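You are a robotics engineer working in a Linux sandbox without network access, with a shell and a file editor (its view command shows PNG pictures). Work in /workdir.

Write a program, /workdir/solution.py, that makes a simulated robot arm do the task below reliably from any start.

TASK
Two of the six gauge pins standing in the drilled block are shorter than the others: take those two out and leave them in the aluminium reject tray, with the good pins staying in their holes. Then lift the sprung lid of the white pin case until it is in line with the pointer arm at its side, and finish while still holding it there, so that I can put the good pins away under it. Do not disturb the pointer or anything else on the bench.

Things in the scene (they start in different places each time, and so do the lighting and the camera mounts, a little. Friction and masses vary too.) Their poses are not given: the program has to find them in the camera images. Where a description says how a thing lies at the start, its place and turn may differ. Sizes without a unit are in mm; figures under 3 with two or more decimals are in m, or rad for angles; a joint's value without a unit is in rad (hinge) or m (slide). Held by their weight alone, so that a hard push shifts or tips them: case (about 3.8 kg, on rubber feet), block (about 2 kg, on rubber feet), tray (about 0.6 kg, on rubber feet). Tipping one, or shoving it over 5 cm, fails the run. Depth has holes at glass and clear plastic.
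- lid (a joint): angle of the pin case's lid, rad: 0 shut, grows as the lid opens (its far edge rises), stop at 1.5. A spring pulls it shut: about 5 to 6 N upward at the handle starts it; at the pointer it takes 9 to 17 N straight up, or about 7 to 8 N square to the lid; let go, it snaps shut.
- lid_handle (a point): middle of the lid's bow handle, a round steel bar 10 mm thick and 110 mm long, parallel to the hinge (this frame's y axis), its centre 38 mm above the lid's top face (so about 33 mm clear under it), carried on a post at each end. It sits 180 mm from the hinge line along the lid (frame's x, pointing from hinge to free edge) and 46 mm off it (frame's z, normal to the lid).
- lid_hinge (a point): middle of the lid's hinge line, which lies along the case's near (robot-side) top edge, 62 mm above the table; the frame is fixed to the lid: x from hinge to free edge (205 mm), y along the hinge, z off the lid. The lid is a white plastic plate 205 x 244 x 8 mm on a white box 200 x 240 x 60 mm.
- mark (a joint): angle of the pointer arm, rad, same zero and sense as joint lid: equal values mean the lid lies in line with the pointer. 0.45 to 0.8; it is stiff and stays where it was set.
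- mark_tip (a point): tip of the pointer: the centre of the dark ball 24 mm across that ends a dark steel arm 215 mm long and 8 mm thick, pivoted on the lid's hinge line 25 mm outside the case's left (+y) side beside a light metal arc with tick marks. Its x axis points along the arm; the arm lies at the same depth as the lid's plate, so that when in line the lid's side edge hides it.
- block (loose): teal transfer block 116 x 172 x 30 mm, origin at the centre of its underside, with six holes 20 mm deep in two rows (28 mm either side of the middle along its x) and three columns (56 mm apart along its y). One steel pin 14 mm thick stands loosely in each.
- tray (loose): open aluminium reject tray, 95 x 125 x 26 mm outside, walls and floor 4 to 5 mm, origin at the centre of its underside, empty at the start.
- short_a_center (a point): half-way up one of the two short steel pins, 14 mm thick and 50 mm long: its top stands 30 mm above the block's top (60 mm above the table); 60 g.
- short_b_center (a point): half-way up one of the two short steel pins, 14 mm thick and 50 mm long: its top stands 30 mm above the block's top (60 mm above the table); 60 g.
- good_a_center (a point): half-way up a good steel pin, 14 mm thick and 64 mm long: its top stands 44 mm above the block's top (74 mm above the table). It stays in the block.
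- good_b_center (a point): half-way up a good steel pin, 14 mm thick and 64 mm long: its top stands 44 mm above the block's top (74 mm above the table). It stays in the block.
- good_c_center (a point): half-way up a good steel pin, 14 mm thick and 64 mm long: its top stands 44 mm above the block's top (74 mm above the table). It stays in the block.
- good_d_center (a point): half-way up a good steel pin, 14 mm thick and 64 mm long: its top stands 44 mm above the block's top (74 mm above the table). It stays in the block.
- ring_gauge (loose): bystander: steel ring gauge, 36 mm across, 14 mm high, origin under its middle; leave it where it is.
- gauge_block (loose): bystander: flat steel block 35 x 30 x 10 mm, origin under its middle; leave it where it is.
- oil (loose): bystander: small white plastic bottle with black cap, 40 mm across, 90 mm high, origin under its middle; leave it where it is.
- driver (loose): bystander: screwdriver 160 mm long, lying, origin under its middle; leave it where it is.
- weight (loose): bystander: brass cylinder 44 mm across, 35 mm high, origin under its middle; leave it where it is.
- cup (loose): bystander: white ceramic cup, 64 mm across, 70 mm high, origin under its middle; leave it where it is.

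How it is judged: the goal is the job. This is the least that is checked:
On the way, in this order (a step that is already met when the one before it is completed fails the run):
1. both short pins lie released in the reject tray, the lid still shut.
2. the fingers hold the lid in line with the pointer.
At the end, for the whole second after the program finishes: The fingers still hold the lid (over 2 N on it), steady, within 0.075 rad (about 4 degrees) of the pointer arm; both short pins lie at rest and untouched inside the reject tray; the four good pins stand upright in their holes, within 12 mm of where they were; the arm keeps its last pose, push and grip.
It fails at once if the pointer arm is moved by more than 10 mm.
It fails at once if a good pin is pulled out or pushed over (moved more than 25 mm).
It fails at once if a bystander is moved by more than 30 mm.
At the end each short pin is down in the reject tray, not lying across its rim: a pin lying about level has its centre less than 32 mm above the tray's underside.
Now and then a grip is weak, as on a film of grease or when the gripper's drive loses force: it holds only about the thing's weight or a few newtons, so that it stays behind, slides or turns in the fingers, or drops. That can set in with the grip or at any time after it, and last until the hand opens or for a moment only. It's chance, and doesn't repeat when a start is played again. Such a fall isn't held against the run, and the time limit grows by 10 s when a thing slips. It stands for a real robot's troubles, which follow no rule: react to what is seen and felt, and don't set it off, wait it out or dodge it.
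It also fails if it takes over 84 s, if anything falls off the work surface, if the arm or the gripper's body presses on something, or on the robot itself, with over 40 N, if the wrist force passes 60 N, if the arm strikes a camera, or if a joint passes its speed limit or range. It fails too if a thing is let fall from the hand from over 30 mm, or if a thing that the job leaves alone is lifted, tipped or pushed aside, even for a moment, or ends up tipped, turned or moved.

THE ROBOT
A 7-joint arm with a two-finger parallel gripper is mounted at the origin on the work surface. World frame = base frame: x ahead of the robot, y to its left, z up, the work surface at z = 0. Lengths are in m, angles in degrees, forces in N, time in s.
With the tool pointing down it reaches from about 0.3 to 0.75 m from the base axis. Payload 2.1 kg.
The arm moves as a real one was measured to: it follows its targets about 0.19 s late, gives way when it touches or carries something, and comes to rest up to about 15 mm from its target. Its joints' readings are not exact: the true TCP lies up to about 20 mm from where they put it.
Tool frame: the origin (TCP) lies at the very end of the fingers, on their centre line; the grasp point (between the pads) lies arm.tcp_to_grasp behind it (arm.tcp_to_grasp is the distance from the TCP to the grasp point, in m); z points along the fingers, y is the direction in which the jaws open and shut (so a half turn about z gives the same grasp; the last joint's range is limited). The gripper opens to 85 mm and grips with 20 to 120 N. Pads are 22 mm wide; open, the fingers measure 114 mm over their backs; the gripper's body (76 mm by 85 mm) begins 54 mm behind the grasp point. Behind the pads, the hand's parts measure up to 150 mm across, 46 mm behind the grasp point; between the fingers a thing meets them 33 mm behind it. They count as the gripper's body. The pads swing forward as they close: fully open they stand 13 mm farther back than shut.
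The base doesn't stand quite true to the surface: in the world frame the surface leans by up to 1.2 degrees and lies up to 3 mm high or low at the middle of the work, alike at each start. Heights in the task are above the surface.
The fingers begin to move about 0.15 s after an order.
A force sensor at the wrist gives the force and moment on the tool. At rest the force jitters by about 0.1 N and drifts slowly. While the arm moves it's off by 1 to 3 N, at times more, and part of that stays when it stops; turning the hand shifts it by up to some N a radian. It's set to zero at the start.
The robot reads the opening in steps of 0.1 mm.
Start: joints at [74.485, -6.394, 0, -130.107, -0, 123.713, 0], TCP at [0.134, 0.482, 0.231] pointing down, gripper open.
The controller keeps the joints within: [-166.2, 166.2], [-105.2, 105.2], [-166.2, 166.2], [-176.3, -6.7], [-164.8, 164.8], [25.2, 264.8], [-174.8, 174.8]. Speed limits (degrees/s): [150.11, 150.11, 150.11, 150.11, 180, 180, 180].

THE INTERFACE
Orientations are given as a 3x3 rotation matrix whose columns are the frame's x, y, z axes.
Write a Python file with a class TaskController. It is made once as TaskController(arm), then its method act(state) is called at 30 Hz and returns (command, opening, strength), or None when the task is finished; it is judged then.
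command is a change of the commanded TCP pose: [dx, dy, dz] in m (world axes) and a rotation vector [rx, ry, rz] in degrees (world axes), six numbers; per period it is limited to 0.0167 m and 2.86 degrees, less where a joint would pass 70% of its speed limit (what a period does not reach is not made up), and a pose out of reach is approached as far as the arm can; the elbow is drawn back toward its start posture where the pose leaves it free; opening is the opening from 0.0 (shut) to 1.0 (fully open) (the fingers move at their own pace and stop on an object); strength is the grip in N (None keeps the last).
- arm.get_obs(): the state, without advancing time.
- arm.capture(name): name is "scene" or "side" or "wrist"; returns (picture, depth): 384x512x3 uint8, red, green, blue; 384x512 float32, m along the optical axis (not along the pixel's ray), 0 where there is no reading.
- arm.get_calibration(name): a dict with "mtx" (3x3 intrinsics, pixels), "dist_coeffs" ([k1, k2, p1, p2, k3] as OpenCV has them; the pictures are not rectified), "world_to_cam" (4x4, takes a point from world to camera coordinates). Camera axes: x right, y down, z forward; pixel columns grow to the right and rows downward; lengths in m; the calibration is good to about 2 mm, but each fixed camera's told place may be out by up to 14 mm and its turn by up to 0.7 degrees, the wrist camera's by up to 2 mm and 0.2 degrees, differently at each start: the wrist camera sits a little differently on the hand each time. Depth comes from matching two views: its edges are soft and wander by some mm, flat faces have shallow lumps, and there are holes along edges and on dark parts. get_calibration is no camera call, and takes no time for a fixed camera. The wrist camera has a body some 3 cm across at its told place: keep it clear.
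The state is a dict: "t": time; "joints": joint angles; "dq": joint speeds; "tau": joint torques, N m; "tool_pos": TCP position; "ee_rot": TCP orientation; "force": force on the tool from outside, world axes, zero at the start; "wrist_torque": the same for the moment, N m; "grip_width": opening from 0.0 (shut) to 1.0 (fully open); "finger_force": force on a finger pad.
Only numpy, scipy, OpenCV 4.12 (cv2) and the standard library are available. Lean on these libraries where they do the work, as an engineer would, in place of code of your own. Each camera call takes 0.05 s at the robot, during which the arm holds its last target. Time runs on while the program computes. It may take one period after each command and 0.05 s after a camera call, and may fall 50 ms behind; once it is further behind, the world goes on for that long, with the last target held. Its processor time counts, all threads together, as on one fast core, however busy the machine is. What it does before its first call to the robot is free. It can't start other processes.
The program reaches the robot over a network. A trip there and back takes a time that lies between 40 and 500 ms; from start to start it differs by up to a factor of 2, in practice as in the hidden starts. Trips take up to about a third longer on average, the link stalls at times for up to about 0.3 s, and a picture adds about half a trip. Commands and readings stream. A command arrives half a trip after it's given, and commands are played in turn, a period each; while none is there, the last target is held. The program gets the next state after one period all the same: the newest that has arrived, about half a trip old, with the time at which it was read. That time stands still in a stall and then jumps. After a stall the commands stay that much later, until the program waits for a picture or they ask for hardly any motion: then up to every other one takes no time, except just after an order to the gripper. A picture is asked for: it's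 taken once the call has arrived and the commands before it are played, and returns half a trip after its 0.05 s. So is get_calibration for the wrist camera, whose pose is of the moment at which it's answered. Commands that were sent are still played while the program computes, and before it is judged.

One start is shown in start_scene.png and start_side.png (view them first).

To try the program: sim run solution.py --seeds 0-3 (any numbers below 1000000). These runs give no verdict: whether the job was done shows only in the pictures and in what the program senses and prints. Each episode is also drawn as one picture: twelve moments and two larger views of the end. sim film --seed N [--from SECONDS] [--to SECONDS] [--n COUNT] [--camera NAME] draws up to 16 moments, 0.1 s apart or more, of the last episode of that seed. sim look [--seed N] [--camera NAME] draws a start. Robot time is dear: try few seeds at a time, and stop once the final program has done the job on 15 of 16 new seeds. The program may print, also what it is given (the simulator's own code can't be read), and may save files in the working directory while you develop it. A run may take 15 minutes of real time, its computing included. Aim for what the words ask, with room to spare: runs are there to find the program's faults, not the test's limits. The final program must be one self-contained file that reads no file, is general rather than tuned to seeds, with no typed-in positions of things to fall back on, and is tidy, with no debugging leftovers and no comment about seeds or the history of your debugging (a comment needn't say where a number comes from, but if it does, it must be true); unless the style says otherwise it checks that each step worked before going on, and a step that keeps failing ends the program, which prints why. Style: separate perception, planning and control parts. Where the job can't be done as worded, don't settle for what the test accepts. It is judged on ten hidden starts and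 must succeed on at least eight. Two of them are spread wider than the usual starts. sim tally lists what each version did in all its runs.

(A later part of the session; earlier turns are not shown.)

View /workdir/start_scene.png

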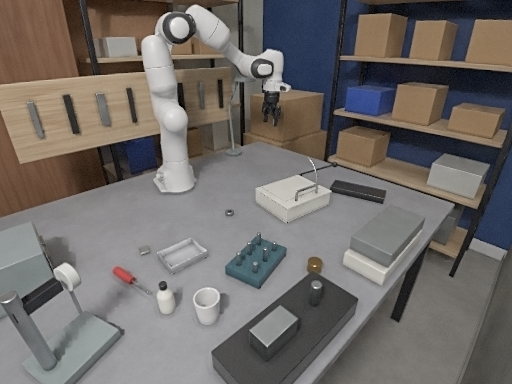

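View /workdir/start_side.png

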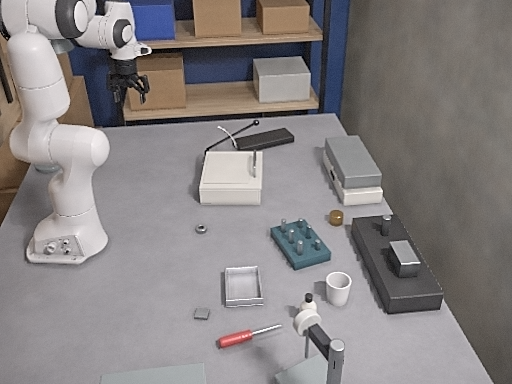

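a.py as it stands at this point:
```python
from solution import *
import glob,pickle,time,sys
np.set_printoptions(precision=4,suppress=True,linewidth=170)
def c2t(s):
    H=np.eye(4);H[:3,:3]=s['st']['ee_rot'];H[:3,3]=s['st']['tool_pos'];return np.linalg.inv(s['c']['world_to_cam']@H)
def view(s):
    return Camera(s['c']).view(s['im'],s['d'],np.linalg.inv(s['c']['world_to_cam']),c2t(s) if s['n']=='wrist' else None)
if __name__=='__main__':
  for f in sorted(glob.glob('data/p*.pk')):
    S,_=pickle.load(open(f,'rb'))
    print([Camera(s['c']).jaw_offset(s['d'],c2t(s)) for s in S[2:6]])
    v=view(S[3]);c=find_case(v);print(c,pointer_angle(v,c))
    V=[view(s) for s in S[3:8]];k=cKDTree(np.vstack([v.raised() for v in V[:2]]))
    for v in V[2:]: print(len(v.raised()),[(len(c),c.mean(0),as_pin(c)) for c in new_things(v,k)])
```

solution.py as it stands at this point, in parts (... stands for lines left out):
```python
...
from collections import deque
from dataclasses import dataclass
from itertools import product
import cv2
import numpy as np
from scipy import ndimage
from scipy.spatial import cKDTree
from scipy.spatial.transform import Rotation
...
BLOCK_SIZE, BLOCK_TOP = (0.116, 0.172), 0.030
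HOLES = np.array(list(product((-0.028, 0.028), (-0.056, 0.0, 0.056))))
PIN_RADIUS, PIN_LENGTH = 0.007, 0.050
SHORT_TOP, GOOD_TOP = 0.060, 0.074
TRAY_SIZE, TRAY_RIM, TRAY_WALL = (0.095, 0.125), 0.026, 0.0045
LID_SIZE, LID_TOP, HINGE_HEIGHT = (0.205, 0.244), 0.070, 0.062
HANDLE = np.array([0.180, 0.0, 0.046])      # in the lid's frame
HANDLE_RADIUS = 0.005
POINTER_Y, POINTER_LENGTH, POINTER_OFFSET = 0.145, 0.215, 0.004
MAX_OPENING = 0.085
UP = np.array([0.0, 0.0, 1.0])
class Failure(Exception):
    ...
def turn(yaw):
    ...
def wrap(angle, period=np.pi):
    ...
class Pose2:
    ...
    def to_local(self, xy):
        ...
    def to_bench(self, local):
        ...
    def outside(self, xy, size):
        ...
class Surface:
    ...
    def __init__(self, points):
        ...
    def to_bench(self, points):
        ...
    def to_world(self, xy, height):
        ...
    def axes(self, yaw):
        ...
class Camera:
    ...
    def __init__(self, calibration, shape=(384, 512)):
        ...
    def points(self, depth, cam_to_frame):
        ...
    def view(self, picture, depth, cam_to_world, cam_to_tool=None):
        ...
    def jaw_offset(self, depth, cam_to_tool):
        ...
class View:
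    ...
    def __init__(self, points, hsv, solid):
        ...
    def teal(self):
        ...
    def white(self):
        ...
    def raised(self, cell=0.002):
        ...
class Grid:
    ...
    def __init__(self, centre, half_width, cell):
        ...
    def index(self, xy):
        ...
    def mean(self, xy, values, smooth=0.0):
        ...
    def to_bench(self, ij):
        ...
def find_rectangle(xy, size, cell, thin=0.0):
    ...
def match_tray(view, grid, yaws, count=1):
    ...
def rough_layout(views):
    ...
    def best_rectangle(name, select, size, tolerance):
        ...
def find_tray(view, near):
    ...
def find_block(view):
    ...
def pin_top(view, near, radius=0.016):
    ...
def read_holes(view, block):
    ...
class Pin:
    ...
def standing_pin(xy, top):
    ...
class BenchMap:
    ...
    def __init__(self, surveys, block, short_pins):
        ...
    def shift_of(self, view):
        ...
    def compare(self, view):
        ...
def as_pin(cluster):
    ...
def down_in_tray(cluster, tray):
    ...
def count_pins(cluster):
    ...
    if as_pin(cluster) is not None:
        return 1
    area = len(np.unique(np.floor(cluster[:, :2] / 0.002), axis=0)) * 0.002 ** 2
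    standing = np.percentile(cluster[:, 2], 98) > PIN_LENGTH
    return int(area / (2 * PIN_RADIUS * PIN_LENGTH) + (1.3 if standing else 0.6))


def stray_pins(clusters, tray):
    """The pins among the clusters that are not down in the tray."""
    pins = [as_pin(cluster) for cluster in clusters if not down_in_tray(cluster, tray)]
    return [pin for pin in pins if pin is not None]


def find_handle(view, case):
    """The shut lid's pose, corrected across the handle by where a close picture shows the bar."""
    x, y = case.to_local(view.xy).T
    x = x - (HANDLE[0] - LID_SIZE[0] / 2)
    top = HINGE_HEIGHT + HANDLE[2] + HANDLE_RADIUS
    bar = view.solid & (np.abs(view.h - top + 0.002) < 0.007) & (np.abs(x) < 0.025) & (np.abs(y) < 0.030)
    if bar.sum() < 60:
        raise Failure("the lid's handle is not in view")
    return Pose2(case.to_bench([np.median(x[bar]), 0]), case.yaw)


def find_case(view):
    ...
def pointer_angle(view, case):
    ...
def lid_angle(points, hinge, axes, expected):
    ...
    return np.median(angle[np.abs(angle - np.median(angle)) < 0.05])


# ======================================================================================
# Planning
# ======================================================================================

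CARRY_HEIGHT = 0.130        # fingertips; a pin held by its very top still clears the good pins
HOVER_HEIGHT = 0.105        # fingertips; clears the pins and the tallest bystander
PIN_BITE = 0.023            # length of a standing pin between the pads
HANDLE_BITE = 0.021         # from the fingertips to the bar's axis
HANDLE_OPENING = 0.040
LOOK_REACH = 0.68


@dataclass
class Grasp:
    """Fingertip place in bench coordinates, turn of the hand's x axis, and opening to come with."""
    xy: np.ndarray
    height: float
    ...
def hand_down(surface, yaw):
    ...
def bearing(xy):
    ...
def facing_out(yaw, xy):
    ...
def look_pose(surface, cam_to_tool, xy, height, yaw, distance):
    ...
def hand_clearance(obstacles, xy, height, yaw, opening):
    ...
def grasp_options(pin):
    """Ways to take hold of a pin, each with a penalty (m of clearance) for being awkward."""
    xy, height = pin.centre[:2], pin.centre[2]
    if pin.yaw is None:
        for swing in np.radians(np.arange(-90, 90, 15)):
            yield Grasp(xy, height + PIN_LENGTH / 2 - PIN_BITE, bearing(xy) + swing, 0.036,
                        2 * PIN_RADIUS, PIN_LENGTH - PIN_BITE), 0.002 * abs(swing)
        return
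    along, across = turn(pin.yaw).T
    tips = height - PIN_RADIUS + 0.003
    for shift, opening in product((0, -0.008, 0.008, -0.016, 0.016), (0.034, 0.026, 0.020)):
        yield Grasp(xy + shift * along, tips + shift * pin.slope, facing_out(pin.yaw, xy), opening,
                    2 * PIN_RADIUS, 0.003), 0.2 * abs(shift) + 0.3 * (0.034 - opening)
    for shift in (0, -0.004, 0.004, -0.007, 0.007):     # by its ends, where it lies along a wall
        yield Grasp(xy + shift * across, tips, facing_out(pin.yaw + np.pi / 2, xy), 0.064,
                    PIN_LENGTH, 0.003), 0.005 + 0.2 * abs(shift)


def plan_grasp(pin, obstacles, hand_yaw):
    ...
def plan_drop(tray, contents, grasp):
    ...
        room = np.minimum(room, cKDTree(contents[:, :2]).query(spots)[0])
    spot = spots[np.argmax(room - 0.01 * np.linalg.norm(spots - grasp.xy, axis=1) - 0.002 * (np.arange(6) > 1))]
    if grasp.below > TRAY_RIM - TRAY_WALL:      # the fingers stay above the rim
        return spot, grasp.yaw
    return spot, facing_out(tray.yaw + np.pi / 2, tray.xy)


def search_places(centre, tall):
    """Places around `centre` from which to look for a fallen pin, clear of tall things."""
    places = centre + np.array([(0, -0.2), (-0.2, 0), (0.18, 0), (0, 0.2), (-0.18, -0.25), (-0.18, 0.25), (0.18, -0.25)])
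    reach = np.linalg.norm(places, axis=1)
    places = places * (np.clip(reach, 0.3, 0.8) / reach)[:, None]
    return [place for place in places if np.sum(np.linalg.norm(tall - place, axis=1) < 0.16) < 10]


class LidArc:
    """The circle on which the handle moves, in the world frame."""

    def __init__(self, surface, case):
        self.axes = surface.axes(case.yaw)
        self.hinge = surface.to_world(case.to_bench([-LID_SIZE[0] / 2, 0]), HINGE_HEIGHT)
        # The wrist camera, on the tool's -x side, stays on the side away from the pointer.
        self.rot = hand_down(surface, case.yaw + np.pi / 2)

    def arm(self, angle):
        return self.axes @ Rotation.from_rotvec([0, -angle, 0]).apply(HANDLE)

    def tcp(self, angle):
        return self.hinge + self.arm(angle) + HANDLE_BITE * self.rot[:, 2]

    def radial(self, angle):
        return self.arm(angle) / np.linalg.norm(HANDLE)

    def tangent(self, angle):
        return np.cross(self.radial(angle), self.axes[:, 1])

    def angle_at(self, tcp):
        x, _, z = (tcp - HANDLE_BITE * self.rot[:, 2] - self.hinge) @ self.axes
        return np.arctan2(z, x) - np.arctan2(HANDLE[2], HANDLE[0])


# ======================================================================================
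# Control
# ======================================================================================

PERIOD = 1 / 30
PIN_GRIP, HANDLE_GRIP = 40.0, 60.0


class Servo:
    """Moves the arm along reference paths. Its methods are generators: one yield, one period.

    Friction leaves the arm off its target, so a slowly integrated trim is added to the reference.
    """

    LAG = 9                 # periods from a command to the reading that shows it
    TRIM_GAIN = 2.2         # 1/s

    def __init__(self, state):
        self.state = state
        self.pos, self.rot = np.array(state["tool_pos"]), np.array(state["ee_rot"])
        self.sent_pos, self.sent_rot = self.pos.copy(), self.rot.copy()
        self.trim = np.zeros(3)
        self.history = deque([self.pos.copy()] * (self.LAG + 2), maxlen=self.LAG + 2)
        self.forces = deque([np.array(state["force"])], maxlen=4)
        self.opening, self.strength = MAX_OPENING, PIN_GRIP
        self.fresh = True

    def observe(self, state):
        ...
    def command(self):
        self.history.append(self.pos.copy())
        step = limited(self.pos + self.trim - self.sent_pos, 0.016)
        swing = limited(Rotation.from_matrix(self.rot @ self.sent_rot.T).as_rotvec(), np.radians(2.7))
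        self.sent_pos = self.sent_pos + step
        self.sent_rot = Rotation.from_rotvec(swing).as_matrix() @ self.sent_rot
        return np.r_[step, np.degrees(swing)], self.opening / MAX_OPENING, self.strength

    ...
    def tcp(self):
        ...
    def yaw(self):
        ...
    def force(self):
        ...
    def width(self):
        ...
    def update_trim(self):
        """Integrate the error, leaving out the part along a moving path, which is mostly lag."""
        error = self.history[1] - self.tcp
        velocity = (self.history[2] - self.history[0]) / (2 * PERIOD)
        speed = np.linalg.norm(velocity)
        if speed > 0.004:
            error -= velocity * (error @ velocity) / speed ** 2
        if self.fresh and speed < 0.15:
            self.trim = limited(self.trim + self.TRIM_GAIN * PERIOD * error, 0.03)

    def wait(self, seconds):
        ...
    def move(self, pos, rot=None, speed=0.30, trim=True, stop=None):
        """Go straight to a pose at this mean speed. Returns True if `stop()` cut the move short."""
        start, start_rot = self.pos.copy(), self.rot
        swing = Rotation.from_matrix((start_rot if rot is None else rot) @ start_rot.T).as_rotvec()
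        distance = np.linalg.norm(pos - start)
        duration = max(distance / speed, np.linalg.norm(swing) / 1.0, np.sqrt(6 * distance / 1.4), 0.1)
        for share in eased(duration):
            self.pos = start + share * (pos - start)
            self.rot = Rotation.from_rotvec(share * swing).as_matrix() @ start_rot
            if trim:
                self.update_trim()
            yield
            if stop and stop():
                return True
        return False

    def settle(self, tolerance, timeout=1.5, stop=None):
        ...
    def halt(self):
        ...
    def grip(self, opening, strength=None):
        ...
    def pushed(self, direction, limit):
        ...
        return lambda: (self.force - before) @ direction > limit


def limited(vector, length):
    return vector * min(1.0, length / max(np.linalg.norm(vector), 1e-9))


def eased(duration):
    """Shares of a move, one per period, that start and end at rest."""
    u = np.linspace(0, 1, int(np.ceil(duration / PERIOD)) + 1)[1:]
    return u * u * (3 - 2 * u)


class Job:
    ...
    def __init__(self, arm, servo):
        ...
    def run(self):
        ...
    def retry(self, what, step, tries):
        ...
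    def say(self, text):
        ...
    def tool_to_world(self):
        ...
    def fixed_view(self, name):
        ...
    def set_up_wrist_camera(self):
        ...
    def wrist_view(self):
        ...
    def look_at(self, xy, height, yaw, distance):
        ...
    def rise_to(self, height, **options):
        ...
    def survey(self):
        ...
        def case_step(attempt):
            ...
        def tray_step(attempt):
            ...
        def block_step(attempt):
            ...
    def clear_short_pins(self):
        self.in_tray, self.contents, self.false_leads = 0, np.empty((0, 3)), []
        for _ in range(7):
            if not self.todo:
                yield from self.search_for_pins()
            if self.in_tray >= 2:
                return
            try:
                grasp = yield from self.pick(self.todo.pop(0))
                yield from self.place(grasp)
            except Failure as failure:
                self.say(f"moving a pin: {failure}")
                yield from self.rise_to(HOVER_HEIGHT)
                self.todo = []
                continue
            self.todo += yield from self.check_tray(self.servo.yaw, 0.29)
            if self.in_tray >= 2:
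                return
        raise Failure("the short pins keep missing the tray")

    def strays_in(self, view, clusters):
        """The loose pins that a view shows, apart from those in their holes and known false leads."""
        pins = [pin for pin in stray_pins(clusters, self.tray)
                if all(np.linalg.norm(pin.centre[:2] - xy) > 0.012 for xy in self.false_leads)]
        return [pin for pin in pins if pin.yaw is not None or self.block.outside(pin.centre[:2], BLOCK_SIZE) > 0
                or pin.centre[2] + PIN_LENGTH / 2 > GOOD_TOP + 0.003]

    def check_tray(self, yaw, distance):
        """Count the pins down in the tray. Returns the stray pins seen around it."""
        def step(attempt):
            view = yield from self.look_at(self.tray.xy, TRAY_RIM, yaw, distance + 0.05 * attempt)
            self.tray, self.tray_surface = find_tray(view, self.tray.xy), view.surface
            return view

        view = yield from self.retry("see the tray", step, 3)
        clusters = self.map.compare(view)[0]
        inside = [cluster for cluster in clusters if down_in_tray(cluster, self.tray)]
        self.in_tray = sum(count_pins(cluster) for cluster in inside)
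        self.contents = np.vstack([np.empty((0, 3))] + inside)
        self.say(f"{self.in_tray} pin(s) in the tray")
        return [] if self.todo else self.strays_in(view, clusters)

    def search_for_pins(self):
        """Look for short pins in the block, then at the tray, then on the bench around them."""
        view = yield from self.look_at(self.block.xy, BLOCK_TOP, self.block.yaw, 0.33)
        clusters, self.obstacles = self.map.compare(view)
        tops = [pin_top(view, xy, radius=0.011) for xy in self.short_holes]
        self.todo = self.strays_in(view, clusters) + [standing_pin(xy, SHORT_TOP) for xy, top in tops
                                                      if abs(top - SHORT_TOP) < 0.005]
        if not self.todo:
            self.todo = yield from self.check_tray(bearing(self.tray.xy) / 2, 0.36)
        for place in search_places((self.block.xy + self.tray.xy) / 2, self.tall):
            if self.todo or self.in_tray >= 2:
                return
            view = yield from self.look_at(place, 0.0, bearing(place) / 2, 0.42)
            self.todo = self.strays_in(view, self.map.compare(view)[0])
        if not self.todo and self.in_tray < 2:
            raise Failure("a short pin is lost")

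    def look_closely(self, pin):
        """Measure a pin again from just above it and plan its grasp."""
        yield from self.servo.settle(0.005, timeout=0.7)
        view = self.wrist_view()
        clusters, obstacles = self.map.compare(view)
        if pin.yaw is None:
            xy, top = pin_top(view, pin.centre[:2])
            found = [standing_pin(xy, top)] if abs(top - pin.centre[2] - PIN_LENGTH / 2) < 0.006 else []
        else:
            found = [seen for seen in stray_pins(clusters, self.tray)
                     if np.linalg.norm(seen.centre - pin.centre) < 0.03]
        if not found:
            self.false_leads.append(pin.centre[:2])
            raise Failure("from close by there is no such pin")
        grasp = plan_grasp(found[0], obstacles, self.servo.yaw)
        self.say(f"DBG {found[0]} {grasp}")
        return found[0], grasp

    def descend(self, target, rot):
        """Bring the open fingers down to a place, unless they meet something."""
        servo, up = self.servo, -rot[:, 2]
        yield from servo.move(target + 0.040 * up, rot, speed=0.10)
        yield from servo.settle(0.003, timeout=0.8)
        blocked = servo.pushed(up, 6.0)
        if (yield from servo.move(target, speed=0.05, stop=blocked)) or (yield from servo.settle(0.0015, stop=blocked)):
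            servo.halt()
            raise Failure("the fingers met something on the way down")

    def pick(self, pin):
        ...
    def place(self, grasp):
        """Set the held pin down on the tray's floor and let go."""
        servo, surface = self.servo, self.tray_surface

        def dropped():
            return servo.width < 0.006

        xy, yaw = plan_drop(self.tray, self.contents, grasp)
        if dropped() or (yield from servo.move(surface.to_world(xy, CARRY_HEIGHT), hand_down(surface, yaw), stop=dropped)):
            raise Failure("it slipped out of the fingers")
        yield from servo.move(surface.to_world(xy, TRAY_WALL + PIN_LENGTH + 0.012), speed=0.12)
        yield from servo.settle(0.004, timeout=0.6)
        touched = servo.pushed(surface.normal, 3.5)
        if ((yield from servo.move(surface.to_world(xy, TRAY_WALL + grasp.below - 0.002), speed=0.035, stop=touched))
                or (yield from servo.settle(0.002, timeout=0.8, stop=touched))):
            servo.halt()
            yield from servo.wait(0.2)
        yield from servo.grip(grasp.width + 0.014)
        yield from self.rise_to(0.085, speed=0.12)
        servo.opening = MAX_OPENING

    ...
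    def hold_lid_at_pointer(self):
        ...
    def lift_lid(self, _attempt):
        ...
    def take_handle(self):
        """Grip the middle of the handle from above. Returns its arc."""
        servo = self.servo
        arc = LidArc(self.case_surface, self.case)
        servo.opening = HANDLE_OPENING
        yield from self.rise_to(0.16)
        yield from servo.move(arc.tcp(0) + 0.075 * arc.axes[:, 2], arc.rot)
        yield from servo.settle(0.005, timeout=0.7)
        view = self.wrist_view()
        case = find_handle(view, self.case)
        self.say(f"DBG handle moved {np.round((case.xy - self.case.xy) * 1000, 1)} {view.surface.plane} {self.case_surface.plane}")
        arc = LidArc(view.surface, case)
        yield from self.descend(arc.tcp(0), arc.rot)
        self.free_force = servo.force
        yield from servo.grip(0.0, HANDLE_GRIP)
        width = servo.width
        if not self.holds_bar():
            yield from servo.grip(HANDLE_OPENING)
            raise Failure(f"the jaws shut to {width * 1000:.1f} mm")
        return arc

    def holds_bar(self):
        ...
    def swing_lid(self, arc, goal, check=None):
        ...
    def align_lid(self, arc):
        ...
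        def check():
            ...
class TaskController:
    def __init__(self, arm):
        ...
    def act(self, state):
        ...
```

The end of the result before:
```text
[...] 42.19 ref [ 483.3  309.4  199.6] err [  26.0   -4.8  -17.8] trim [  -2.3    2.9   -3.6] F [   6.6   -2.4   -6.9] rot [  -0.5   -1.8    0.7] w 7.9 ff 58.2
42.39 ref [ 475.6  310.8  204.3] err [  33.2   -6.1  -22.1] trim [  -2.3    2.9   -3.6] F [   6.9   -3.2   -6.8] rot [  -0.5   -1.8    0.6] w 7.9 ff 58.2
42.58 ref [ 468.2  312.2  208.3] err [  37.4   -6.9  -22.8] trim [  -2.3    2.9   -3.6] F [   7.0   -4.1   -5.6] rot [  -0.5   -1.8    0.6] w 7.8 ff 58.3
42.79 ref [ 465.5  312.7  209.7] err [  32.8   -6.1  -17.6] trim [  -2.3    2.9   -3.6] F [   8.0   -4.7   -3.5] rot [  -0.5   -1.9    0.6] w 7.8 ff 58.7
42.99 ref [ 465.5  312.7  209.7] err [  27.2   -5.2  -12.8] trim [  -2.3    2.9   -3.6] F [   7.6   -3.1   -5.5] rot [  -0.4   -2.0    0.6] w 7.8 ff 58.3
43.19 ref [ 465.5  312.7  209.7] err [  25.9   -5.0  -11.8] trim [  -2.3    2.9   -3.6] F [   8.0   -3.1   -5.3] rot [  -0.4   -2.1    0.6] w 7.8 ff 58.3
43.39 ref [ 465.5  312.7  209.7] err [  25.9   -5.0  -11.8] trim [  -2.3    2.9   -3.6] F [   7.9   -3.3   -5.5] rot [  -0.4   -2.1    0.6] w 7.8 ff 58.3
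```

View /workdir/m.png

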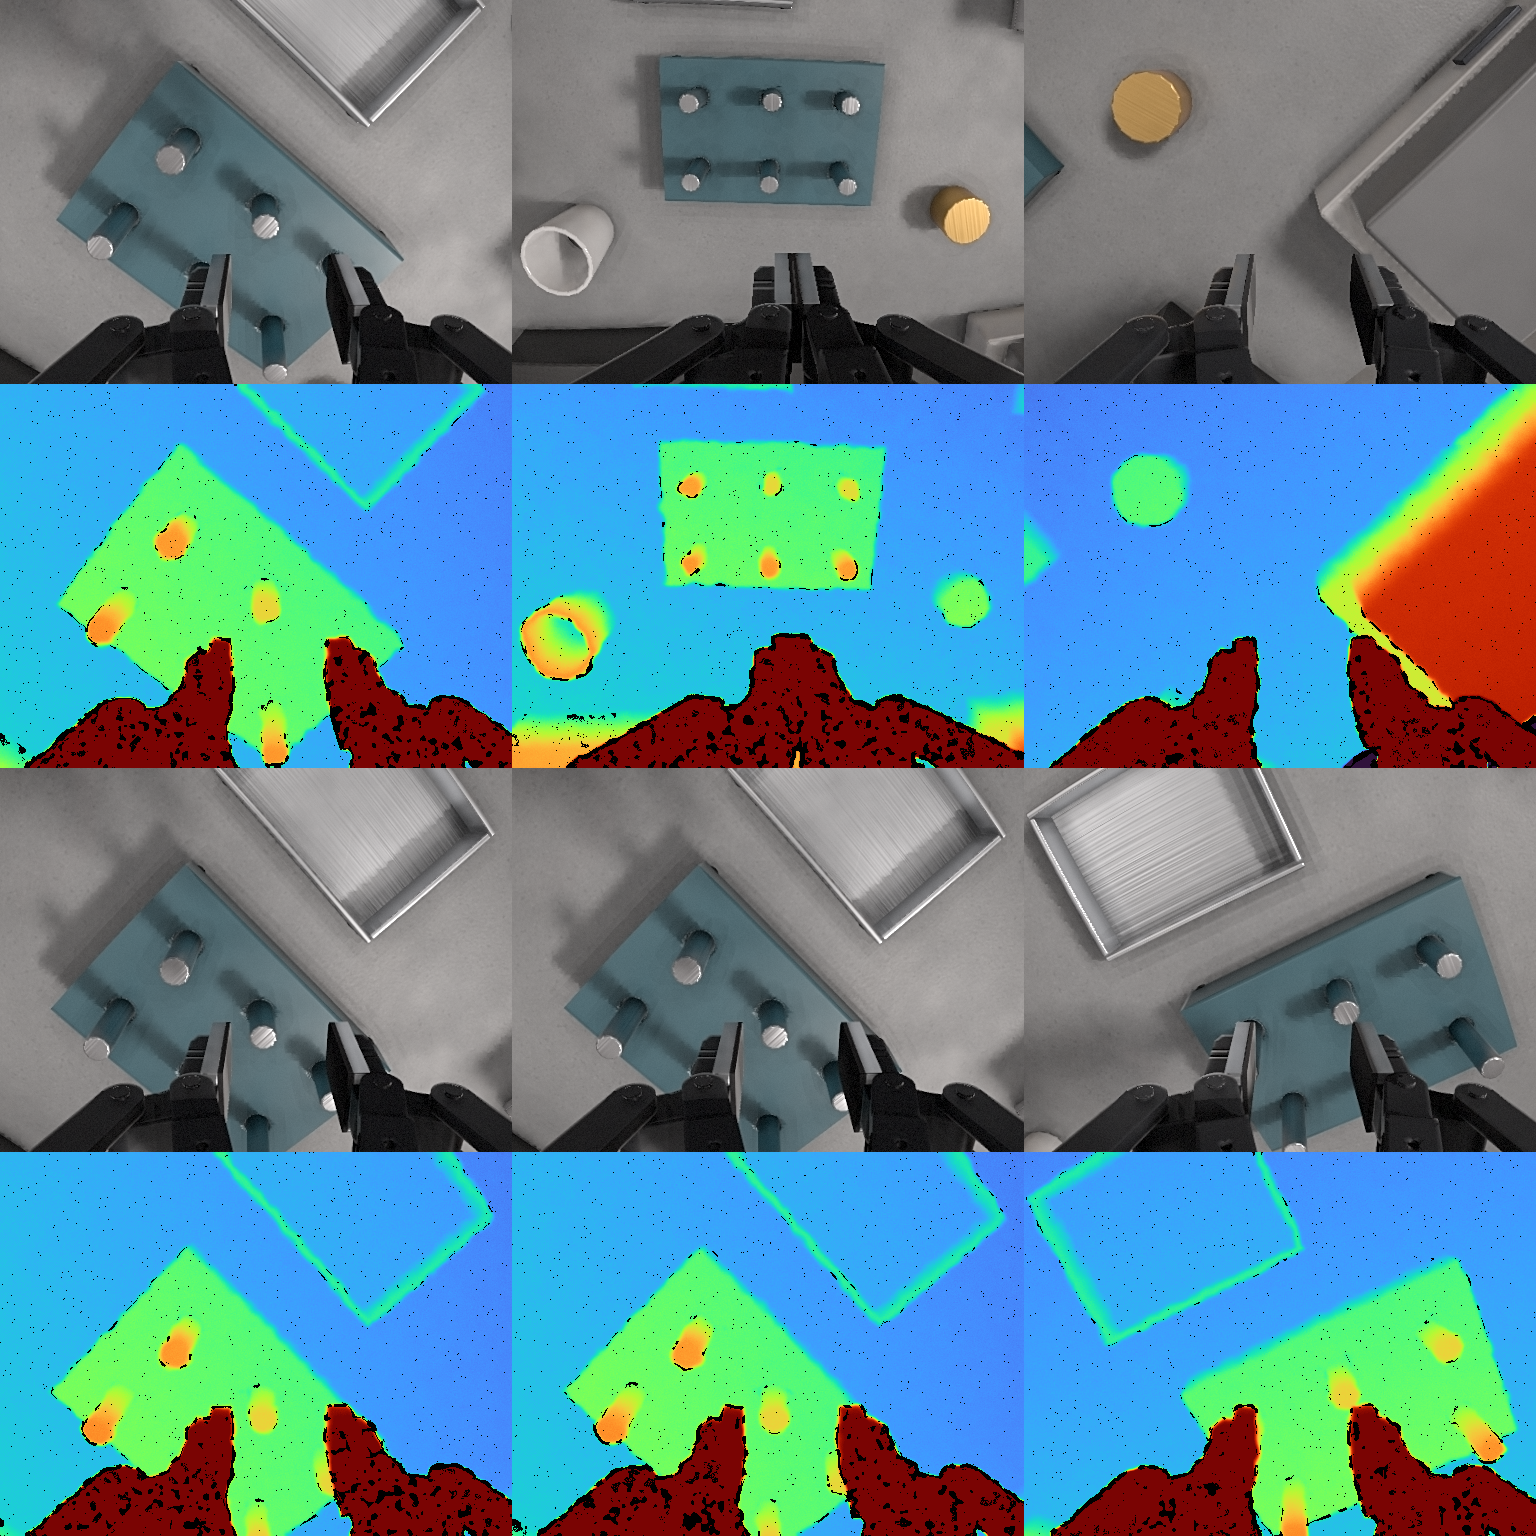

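```bash
cd /workdir; python3 - <<'E'
s=open('part1.py').read()
a=s.index("def stray_pins("); b=s.index("def find_handle(view")
s=s[:a]+'''def stray_pins(clusters, block, tray):
    """The pins among the clusters that are neither down in the tray nor in a hole of the block."""
    def plausible(pin):
        xy, height = pin.centre[:2], pin.centre[2]
        off_block = block.outside(xy, BLOCK_SIZE)
        if pin.yaw is None:
            return abs(height - PIN_LENGTH / 2 - (BLOCK_TOP if off_block < 0 else 0.0)) < 0.004
        if min(off_block, tray.outside(xy, TRAY_SIZE)) < PIN_LENGTH / 2:
            return height < BLOCK_TOP + PIN_LENGTH / 2
        return height < 3 * PIN_RADIUS      # on the bench, or with one end on something flat

    pins = [as_pin(cluster) for cluster in clusters if not down_in_tray(cluster, tray)]
    return [pin for pin in pins if pin is not None and plausible(pin)]


'''+s[b:]
open('part1.py','w').write(s)

s=open('part2.py').read()
def rep(a,b,n=1):
    global s
    assert s.count(a)>=1,a
    s=s.replace(a,b)
rep("CARRY_HEIGHT = 0.130        # fingertips; a pin held by its very top still clears the good pins\n","")
rep("LOOK_REACH = 0.68","LOOK_REACH = 0.68\nGRASP_REACH = (0.26, 0.785)")
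rep("tips = height - PIN_RADIUS + 0.003","tips = height - PIN_RADIUS + 0.002")
rep("2 * PIN_RADIUS, 0.003)","2 * PIN_RADIUS, 0.002)")
rep("PIN_LENGTH, 0.003)","PIN_LENGTH, 0.002)")
rep("def search_places(",'''def carry_height(start, end, obstacles):
    """Lowest fingertip height for a carry, even if the pin slides down to hang by its very end."""
    path = end - start
    along = np.clip((obstacles[:, :2] - start) @ path / max(path @ path, 1e-9), 0, 1)
    aside = np.linalg.norm(obstacles[:, :2] - start - along[:, None] * path, axis=1)
    hanging = np.select([aside < 0.028, aside < 0.065, aside < 0.10], [PIN_LENGTH, 0.005, -0.035], -1.0)
    hanging[np.linalg.norm(obstacles[:, :2] - start, axis=1) < 0.018] = 0.005      # the pin itself
    return max(np.sort(obstacles[:, 2] + hanging)[-3] + 0.010, BLOCK_TOP + PIN_LENGTH + 0.010)


def search_places(''')
# servo
rep("""    Friction leaves the arm off its target, so a slowly integrated trim is added to the reference.""",
"""    Friction leaves the arm off its target, and what the controller cuts from a command is never
    made up, so a slowly integrated trim is added to the reference.""")
rep("self.trim = np.zeros(3)","self.trim, self.rot_trim = np.zeros(3), np.zeros(3)\n        self.rot_history = deque([self.rot] * self.LAG, maxlen=self.LAG)")
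rep("""        swing = limited(Rotation.from_matrix(self.rot @ self.sent_rot.T).as_rotvec(), np.radians(2.7))""",
"""        self.rot_history.append(self.rot)
        rot = Rotation.from_rotvec(self.rot_trim).as_matrix() @ self.rot
        swing = limited(swing_between(self.sent_rot, rot), np.radians(2.7))""")
rep("""self.TRIM_GAIN * PERIOD * error, 0.03)""","""self.TRIM_GAIN * PERIOD * error, 0.07)
        rot_error = swing_between(self.state["ee_rot"], self.rot)
        if self.fresh and np.linalg.norm(swing_between(self.rot_history[0], self.rot)) < 0.01:
            excess = rot_error - limited(rot_error, np.radians(1.5))
            self.rot_trim = limited(self.rot_trim + self.TRIM_GAIN * PERIOD * excess, 0.3)""")
rep("swing = Rotation.from_matrix((start_rot if rot is None else rot) @ start_rot.T).as_rotvec()","swing = swing_between(start_rot, start_rot if rot is None else rot)")
rep("def eased(",'''def swing_between(start, end):
    return Rotation.from_matrix(end @ np.transpose(start)).as_rotvec()


def eased(''')
a=s.index("    def strays_in("); b=s.index("    def check_tray")
s=s[:a]+'''    def strays_in(self, clusters):
        """The stray pins that the arm can reach, leaving out leads that proved false."""
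        return [pin for pin in stray_pins(clusters, self.block, self.tray)
                if GRASP_REACH[0] < np.linalg.norm(pin.centre[:2]) < GRASP_REACH[1]
                and sum(np.linalg.norm(pin.centre[:2] - xy) < 0.015 for xy in self.false_leads) < 2]

'''+s[b:]
rep("self.strays_in(view, ","self.strays_in(")
rep("stray_pins(clusters, self.tray)","stray_pins(clusters, self.block, self.tray)")
rep("""        clusters = self.map.compare(view)[0]
        inside""","""        clusters, self.obstacles = self.map.compare(view)
        inside""")
rep("""            self.todo = self.strays_in(self.map.compare(view)[0])""","""            clusters, self.obstacles = self.map.compare(view)
            self.todo = self.strays_in(clusters)""")
rep("clusters, obstacles = self.map.compare(view)","clusters, self.obstacles = self.map.compare(view)")
rep("plan_grasp(found[0], obstacles,","plan_grasp(found[0], self.obstacles,")
a=s.index("    def descend("); b=s.index("        yield from servo.move(surface.to_world(xy, TRAY_WALL + PIN_LENGTH")
s=s[:a]+'''    def descend(self, target, rot, tolerance):
        """Bring the open fingers down to a place, unless they meet something."""
        servo, up = self.servo, -rot[:, 2]
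        yield from servo.move(target + 0.042 * up, rot, speed=0.10)
        yield from servo.settle(0.004, timeout=2.5)
        if np.linalg.norm(servo.tcp - servo.pos) > 0.007:
            raise Failure("the arm does not reach its place")
        blocked = servo.pushed(up, 5.0)
        if ((yield from servo.move(target, speed=0.05, stop=blocked))
                or (yield from servo.settle(tolerance, stop=blocked))):
            servo.halt()
            raise Failure("the fingers met something on the way down")

    def hover(self, grasp):
        """Bring the hand over a grasp, high enough to clear all that is near."""
        near = np.linalg.norm(self.obstacles[:, :2] - grasp.xy, axis=1) < 0.07
        height = max(HOVER_HEIGHT, np.max(self.obstacles[near, 2], initial=0.0) + 0.02)
        yield from self.servo.move(self.surface.to_world(grasp.xy, height), hand_down(self.surface, grasp.yaw))

    def pick(self, pin):
        """Shut the fingers on a pin."""
        servo = self.servo
        grasp = plan_grasp(pin, self.obstacles, servo.yaw)
        servo.opening = 0.036 if pin.yaw is None else 0.064
        yield from self.hover(grasp)
        pin, grasp = yield from self.look_closely(pin)
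        if abs(grasp.yaw - servo.yaw) > 0.3:
            yield from self.hover(grasp)
        servo.opening = grasp.opening
        yield from self.descend(self.surface.to_world(grasp.xy, grasp.height), hand_down(self.surface, grasp.yaw),
                                0.0025 if pin.yaw is None else 0.0015)
        yield from servo.grip(0.0, PIN_GRIP)
        width = servo.width
        if abs(width - grasp.width) > 0.005:
            yield from servo.grip(grasp.opening)
            raise Failure(f"the jaws shut to {width * 1000:.1f} mm")
        return grasp

    def place(self, grasp):
        """Carry the held pin low to the tray, set it down on the floor and let go."""
        servo, surface = self.servo, self.tray_surface

        def dropped():
            return servo.width < 0.006

        xy, yaw = plan_drop(self.tray, self.contents, grasp)
        height = carry_height(grasp.xy, xy, self.obstacles)
        self.say(f"DBG carry {height:.3f}")
        if ((yield from self.rise_to(height, speed=0.10, trim=False, stop=dropped))
                or (yield from servo.move(surface.to_world(xy, height), hand_down(surface, yaw), stop=dropped))):
            raise Failure("it slipped out of the fingers")
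'''+s[b:]
rep("yield from self.descend(arc.tcp(0), arc.rot)","yield from self.descend(arc.tcp(0), arc.rot, 0.0025)")
rep("""                yield from self.rise_to(HOVER_HEIGHT)
                self.todo = []""","""                yield from self.rise_to(HOVER_HEIGHT, speed=0.12)
                self.servo.opening, self.todo = MAX_OPENING, []""")
rep("""        yield from self.rise_to(0.085, speed=0.12)
        servo.opening = MAX_OPENING""","""        yield from self.rise_to(HOVER_HEIGHT, speed=0.14)
        servo.opening = MAX_OPENING""")
open('part2.py','w').write(s)
E
cat > inject.py <<'E'

_place=Job.place
_rng=np.random.default_rng()
def place(self,grasp):
    self.n=getattr(self,'n',0)+1
    g=_place(self,grasp); start=self.servo.tcp.copy()
    frac=_rng.uniform(FLO,FHI); D=np.linalg.norm(self.tray.xy-start[:2]); k=None
    for _ in g:
        if self.n==1 and k is None and np.linalg.norm((self.servo.pos-start)[:2])>max(.006,frac*D):
            k=0; self.say(f'INJECT drop at {frac:.2f}')
        if k is not None:
            k+=1
            if k==4: self.servo.opening=0.02
            if k==10: self.servo.opening=0.0
        yield
Job.place=place
E
cat > mk.sh <<'E'
cat part1.py part2.py > solution.py; cat solution.py logwrap.py > dev.py; (cat solution.py; echo "FLO,FHI=${1:-0},${2:-0.8}"; cat inject.py logwrap.py) > drop.py
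E
cat > run.sh <<'E'
sim run $1 --seeds $2 | sed -E 's/np.float64//g; s/array//g; s/([0-9]\.[0-9]{4})[0-9]+/\1/g; s/peaks \(.*\): //' | grep -v '^  printed'
E
sh mk.sh; sh run.sh drop.py 2-5
```

```text
seed 2: ran (42.12 s, 0.96 s of it while the program computed)
  {'wrist_N': 13.16, 'joint_speed': 0.4}
    [  3.5 s] find the case and its pointer: the pointer is not in view
    [  8.8 s] found everything; the pointer stands at 0.727 rad
    [ 10.5 s] DBG Pin(centre=([ 0.5990, -0.1007,  0.0349]), yaw=None, slope=0.0) Grasp(xy=([ 0.5990, -0.1007]), height=(0.0369), yaw=(-0.9520), opening=0.036, width=0.014, below=0.0270, clearance=(0.0189))
    [ 13.5 s] DBG carry 0.093
    [ 14.4 s] INJECT drop at 0.56
    [ 19.2 s] 1 pin(s) in the tray
    [ 21.1 s] DBG Pin(centre=([ 0.6068, -0.0468,  0.0350]), yaw=None, slope=0.0) Grasp(xy=([ 0.6068, -0.0468]), height=(0.0370), yaw=(-0.0769), opening=0.036, width=0.014, below=0.0270, clearance=(0.0337))
    [ 23.8 s] DBG carry 0.093
    [ 30.1 s] 2 pin(s) in the tray
    [ 32.6 s] DBG handle moved [-0.7  0.1] [ 0.0467 -0.0069 -0.0134] [ 0.0466  0.0024 -0.0121]
    [ 38.7 s] DBG lid 0.572 kin 0.572 F [-3.5621 -9.5573 -1.2639]
    [ 40.4 s] DBG lid 0.713 kin 0.716 F [ -1.4358 -10.5616  -1.6662   ]
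    [ 40.5 s] holding the lid at 0.713 rad
    data/r1799221429_9964.pk
seed 3: ran (7.42 s, 0.28 s of it while the program computed)
  {'wrist_N': 1.53, 'joint_speed': 0.22}
    [  3.3 s] find the case and its pointer: the pointer is not in view
    [  4.5 s] find the case and its pointer: the pointer is not in view
    [  5.6 s] find the case and its pointer: the pointer is not in view
    Giving up: could not find the case and its pointer in 3 tries (the pointer is not in view)
    data/r1799221429_9965.pk
seed 4: ran (8.05 s, 0.35 s of it while the program computed)
  {'wrist_N': 1.33, 'joint_speed': 0.24}
    [  3.6 s] find the case and its pointer: the pointer is not in view
    [  5.1 s] find the case and its pointer: the pointer is not in view
    [  6.2 s] find the case and its pointer: the pointer is not in view
    Giving up: could not find the case and its pointer in 3 tries (the pointer is not in view)
    data/r1799221429_9967.pk
seed 5: ran (69.22 s, 1.29 s of it while the program computed)
  {'wrist_N': 5.13, 'joint_speed': 0.68}
    [  7.9 s] found everything; the pointer stands at 0.585 rad
    [  9.6 s] DBG Pin(centre=([ 0.6387 , -0.0819,  0.0351]), yaw=None, slope=0.0) Grasp(xy=([ 0.6387 , -0.0819]), height=(0.0371), yaw=(0.6578), opening=0.036, width=0.014, below=0.0270, clearance=(0.0215))
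    [ 12.3 s] DBG carry 0.093
    [ 13.2 s] INJECT drop at 0.20
    [ 13.8 s] moving a pin: it slipped out of the fingers
    [ 17.3 s] DBG Pin(centre=([ 0.6951, -0.0879,  0.0353]), yaw=None, slope=0.0) Grasp(xy=([ 0.6951, -0.0879]), height=(0.0373), yaw=(-0.9112), opening=0.036, width=0.014, below=0.0270, clearance=(0.0195))
    [ 20.1 s] DBG carry 0.135
    [ 27.2 s] 1 pin(s) in the tray
    [ 29.5 s] DBG Pin(centre=([ 0.5224, -0.1485,  0.0066]), yaw=(-2.6536), slope=(0.0169)) Grasp(xy=([ 0.5224, -0.1485]), height=(0.0016), yaw=(0.4879), opening=0.034, width=0.014, below=0.002, clearance=(0.0317))
    [ 33.2 s] DBG carry 0.116
    [ 41.9 s] 2 pin(s) in the tray
    [ 46.0 s] DBG handle moved [-4.5  0.4] [ 0.0219 -0.0213  0.0072] [ 0.0462 -0.0023 -0.0123]
    [ 49.1 s] hold the lid at the pointer: the arm does not reach its place
    [ 50.3 s] DBG handle moved [-9.9  0.9] [ 0.0035 -0.0244 -0.0038] [ 0.0462 -0.0023 -0.0123]
    [ 53.5 s] hold the lid at the pointer: the arm does not reach its place
    [ 54.8 s] DBG handle moved [-8.   0.7] [ 0.0045 -0.0287 -0.0025] [ 0.0462 -0.0023 -0.0123]
    [ 58.2 s] hold the lid at the pointer: the arm does not reach its place
    [ 59.6 s] DBG handle moved [-9.9  0.9] [-0.0024 -0.0263 -0.0025 ] [ 0.0462 -0.0023 -0.0123]
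    [ 62.9 s] hold the lid at the pointer: the arm does not reach its place
    [ 64.3 s] DBG handle moved [-9.2  0.9] [-0.0014 -0.0265 -0.0024] [ 0.0462 -0.0023 -0.0123]
    [ 67.5 s] hold the lid at the pointer: the arm does not reach its place
    Giving up: could not hold the lid at the pointer in 5 tries (the arm does not reach its place)
    data/r1799221430_9969.pk
seed 2 drawn, picture: /workdir/pics/film_23_2.png
seed 3 drawn, picture: /workdir/pics/film_23_3.png
seed 4 drawn, picture: /workdir/pics/film_23_4.png
seed 5 drawn, picture: /workdir/pics/film_23_5.png
4 run
```

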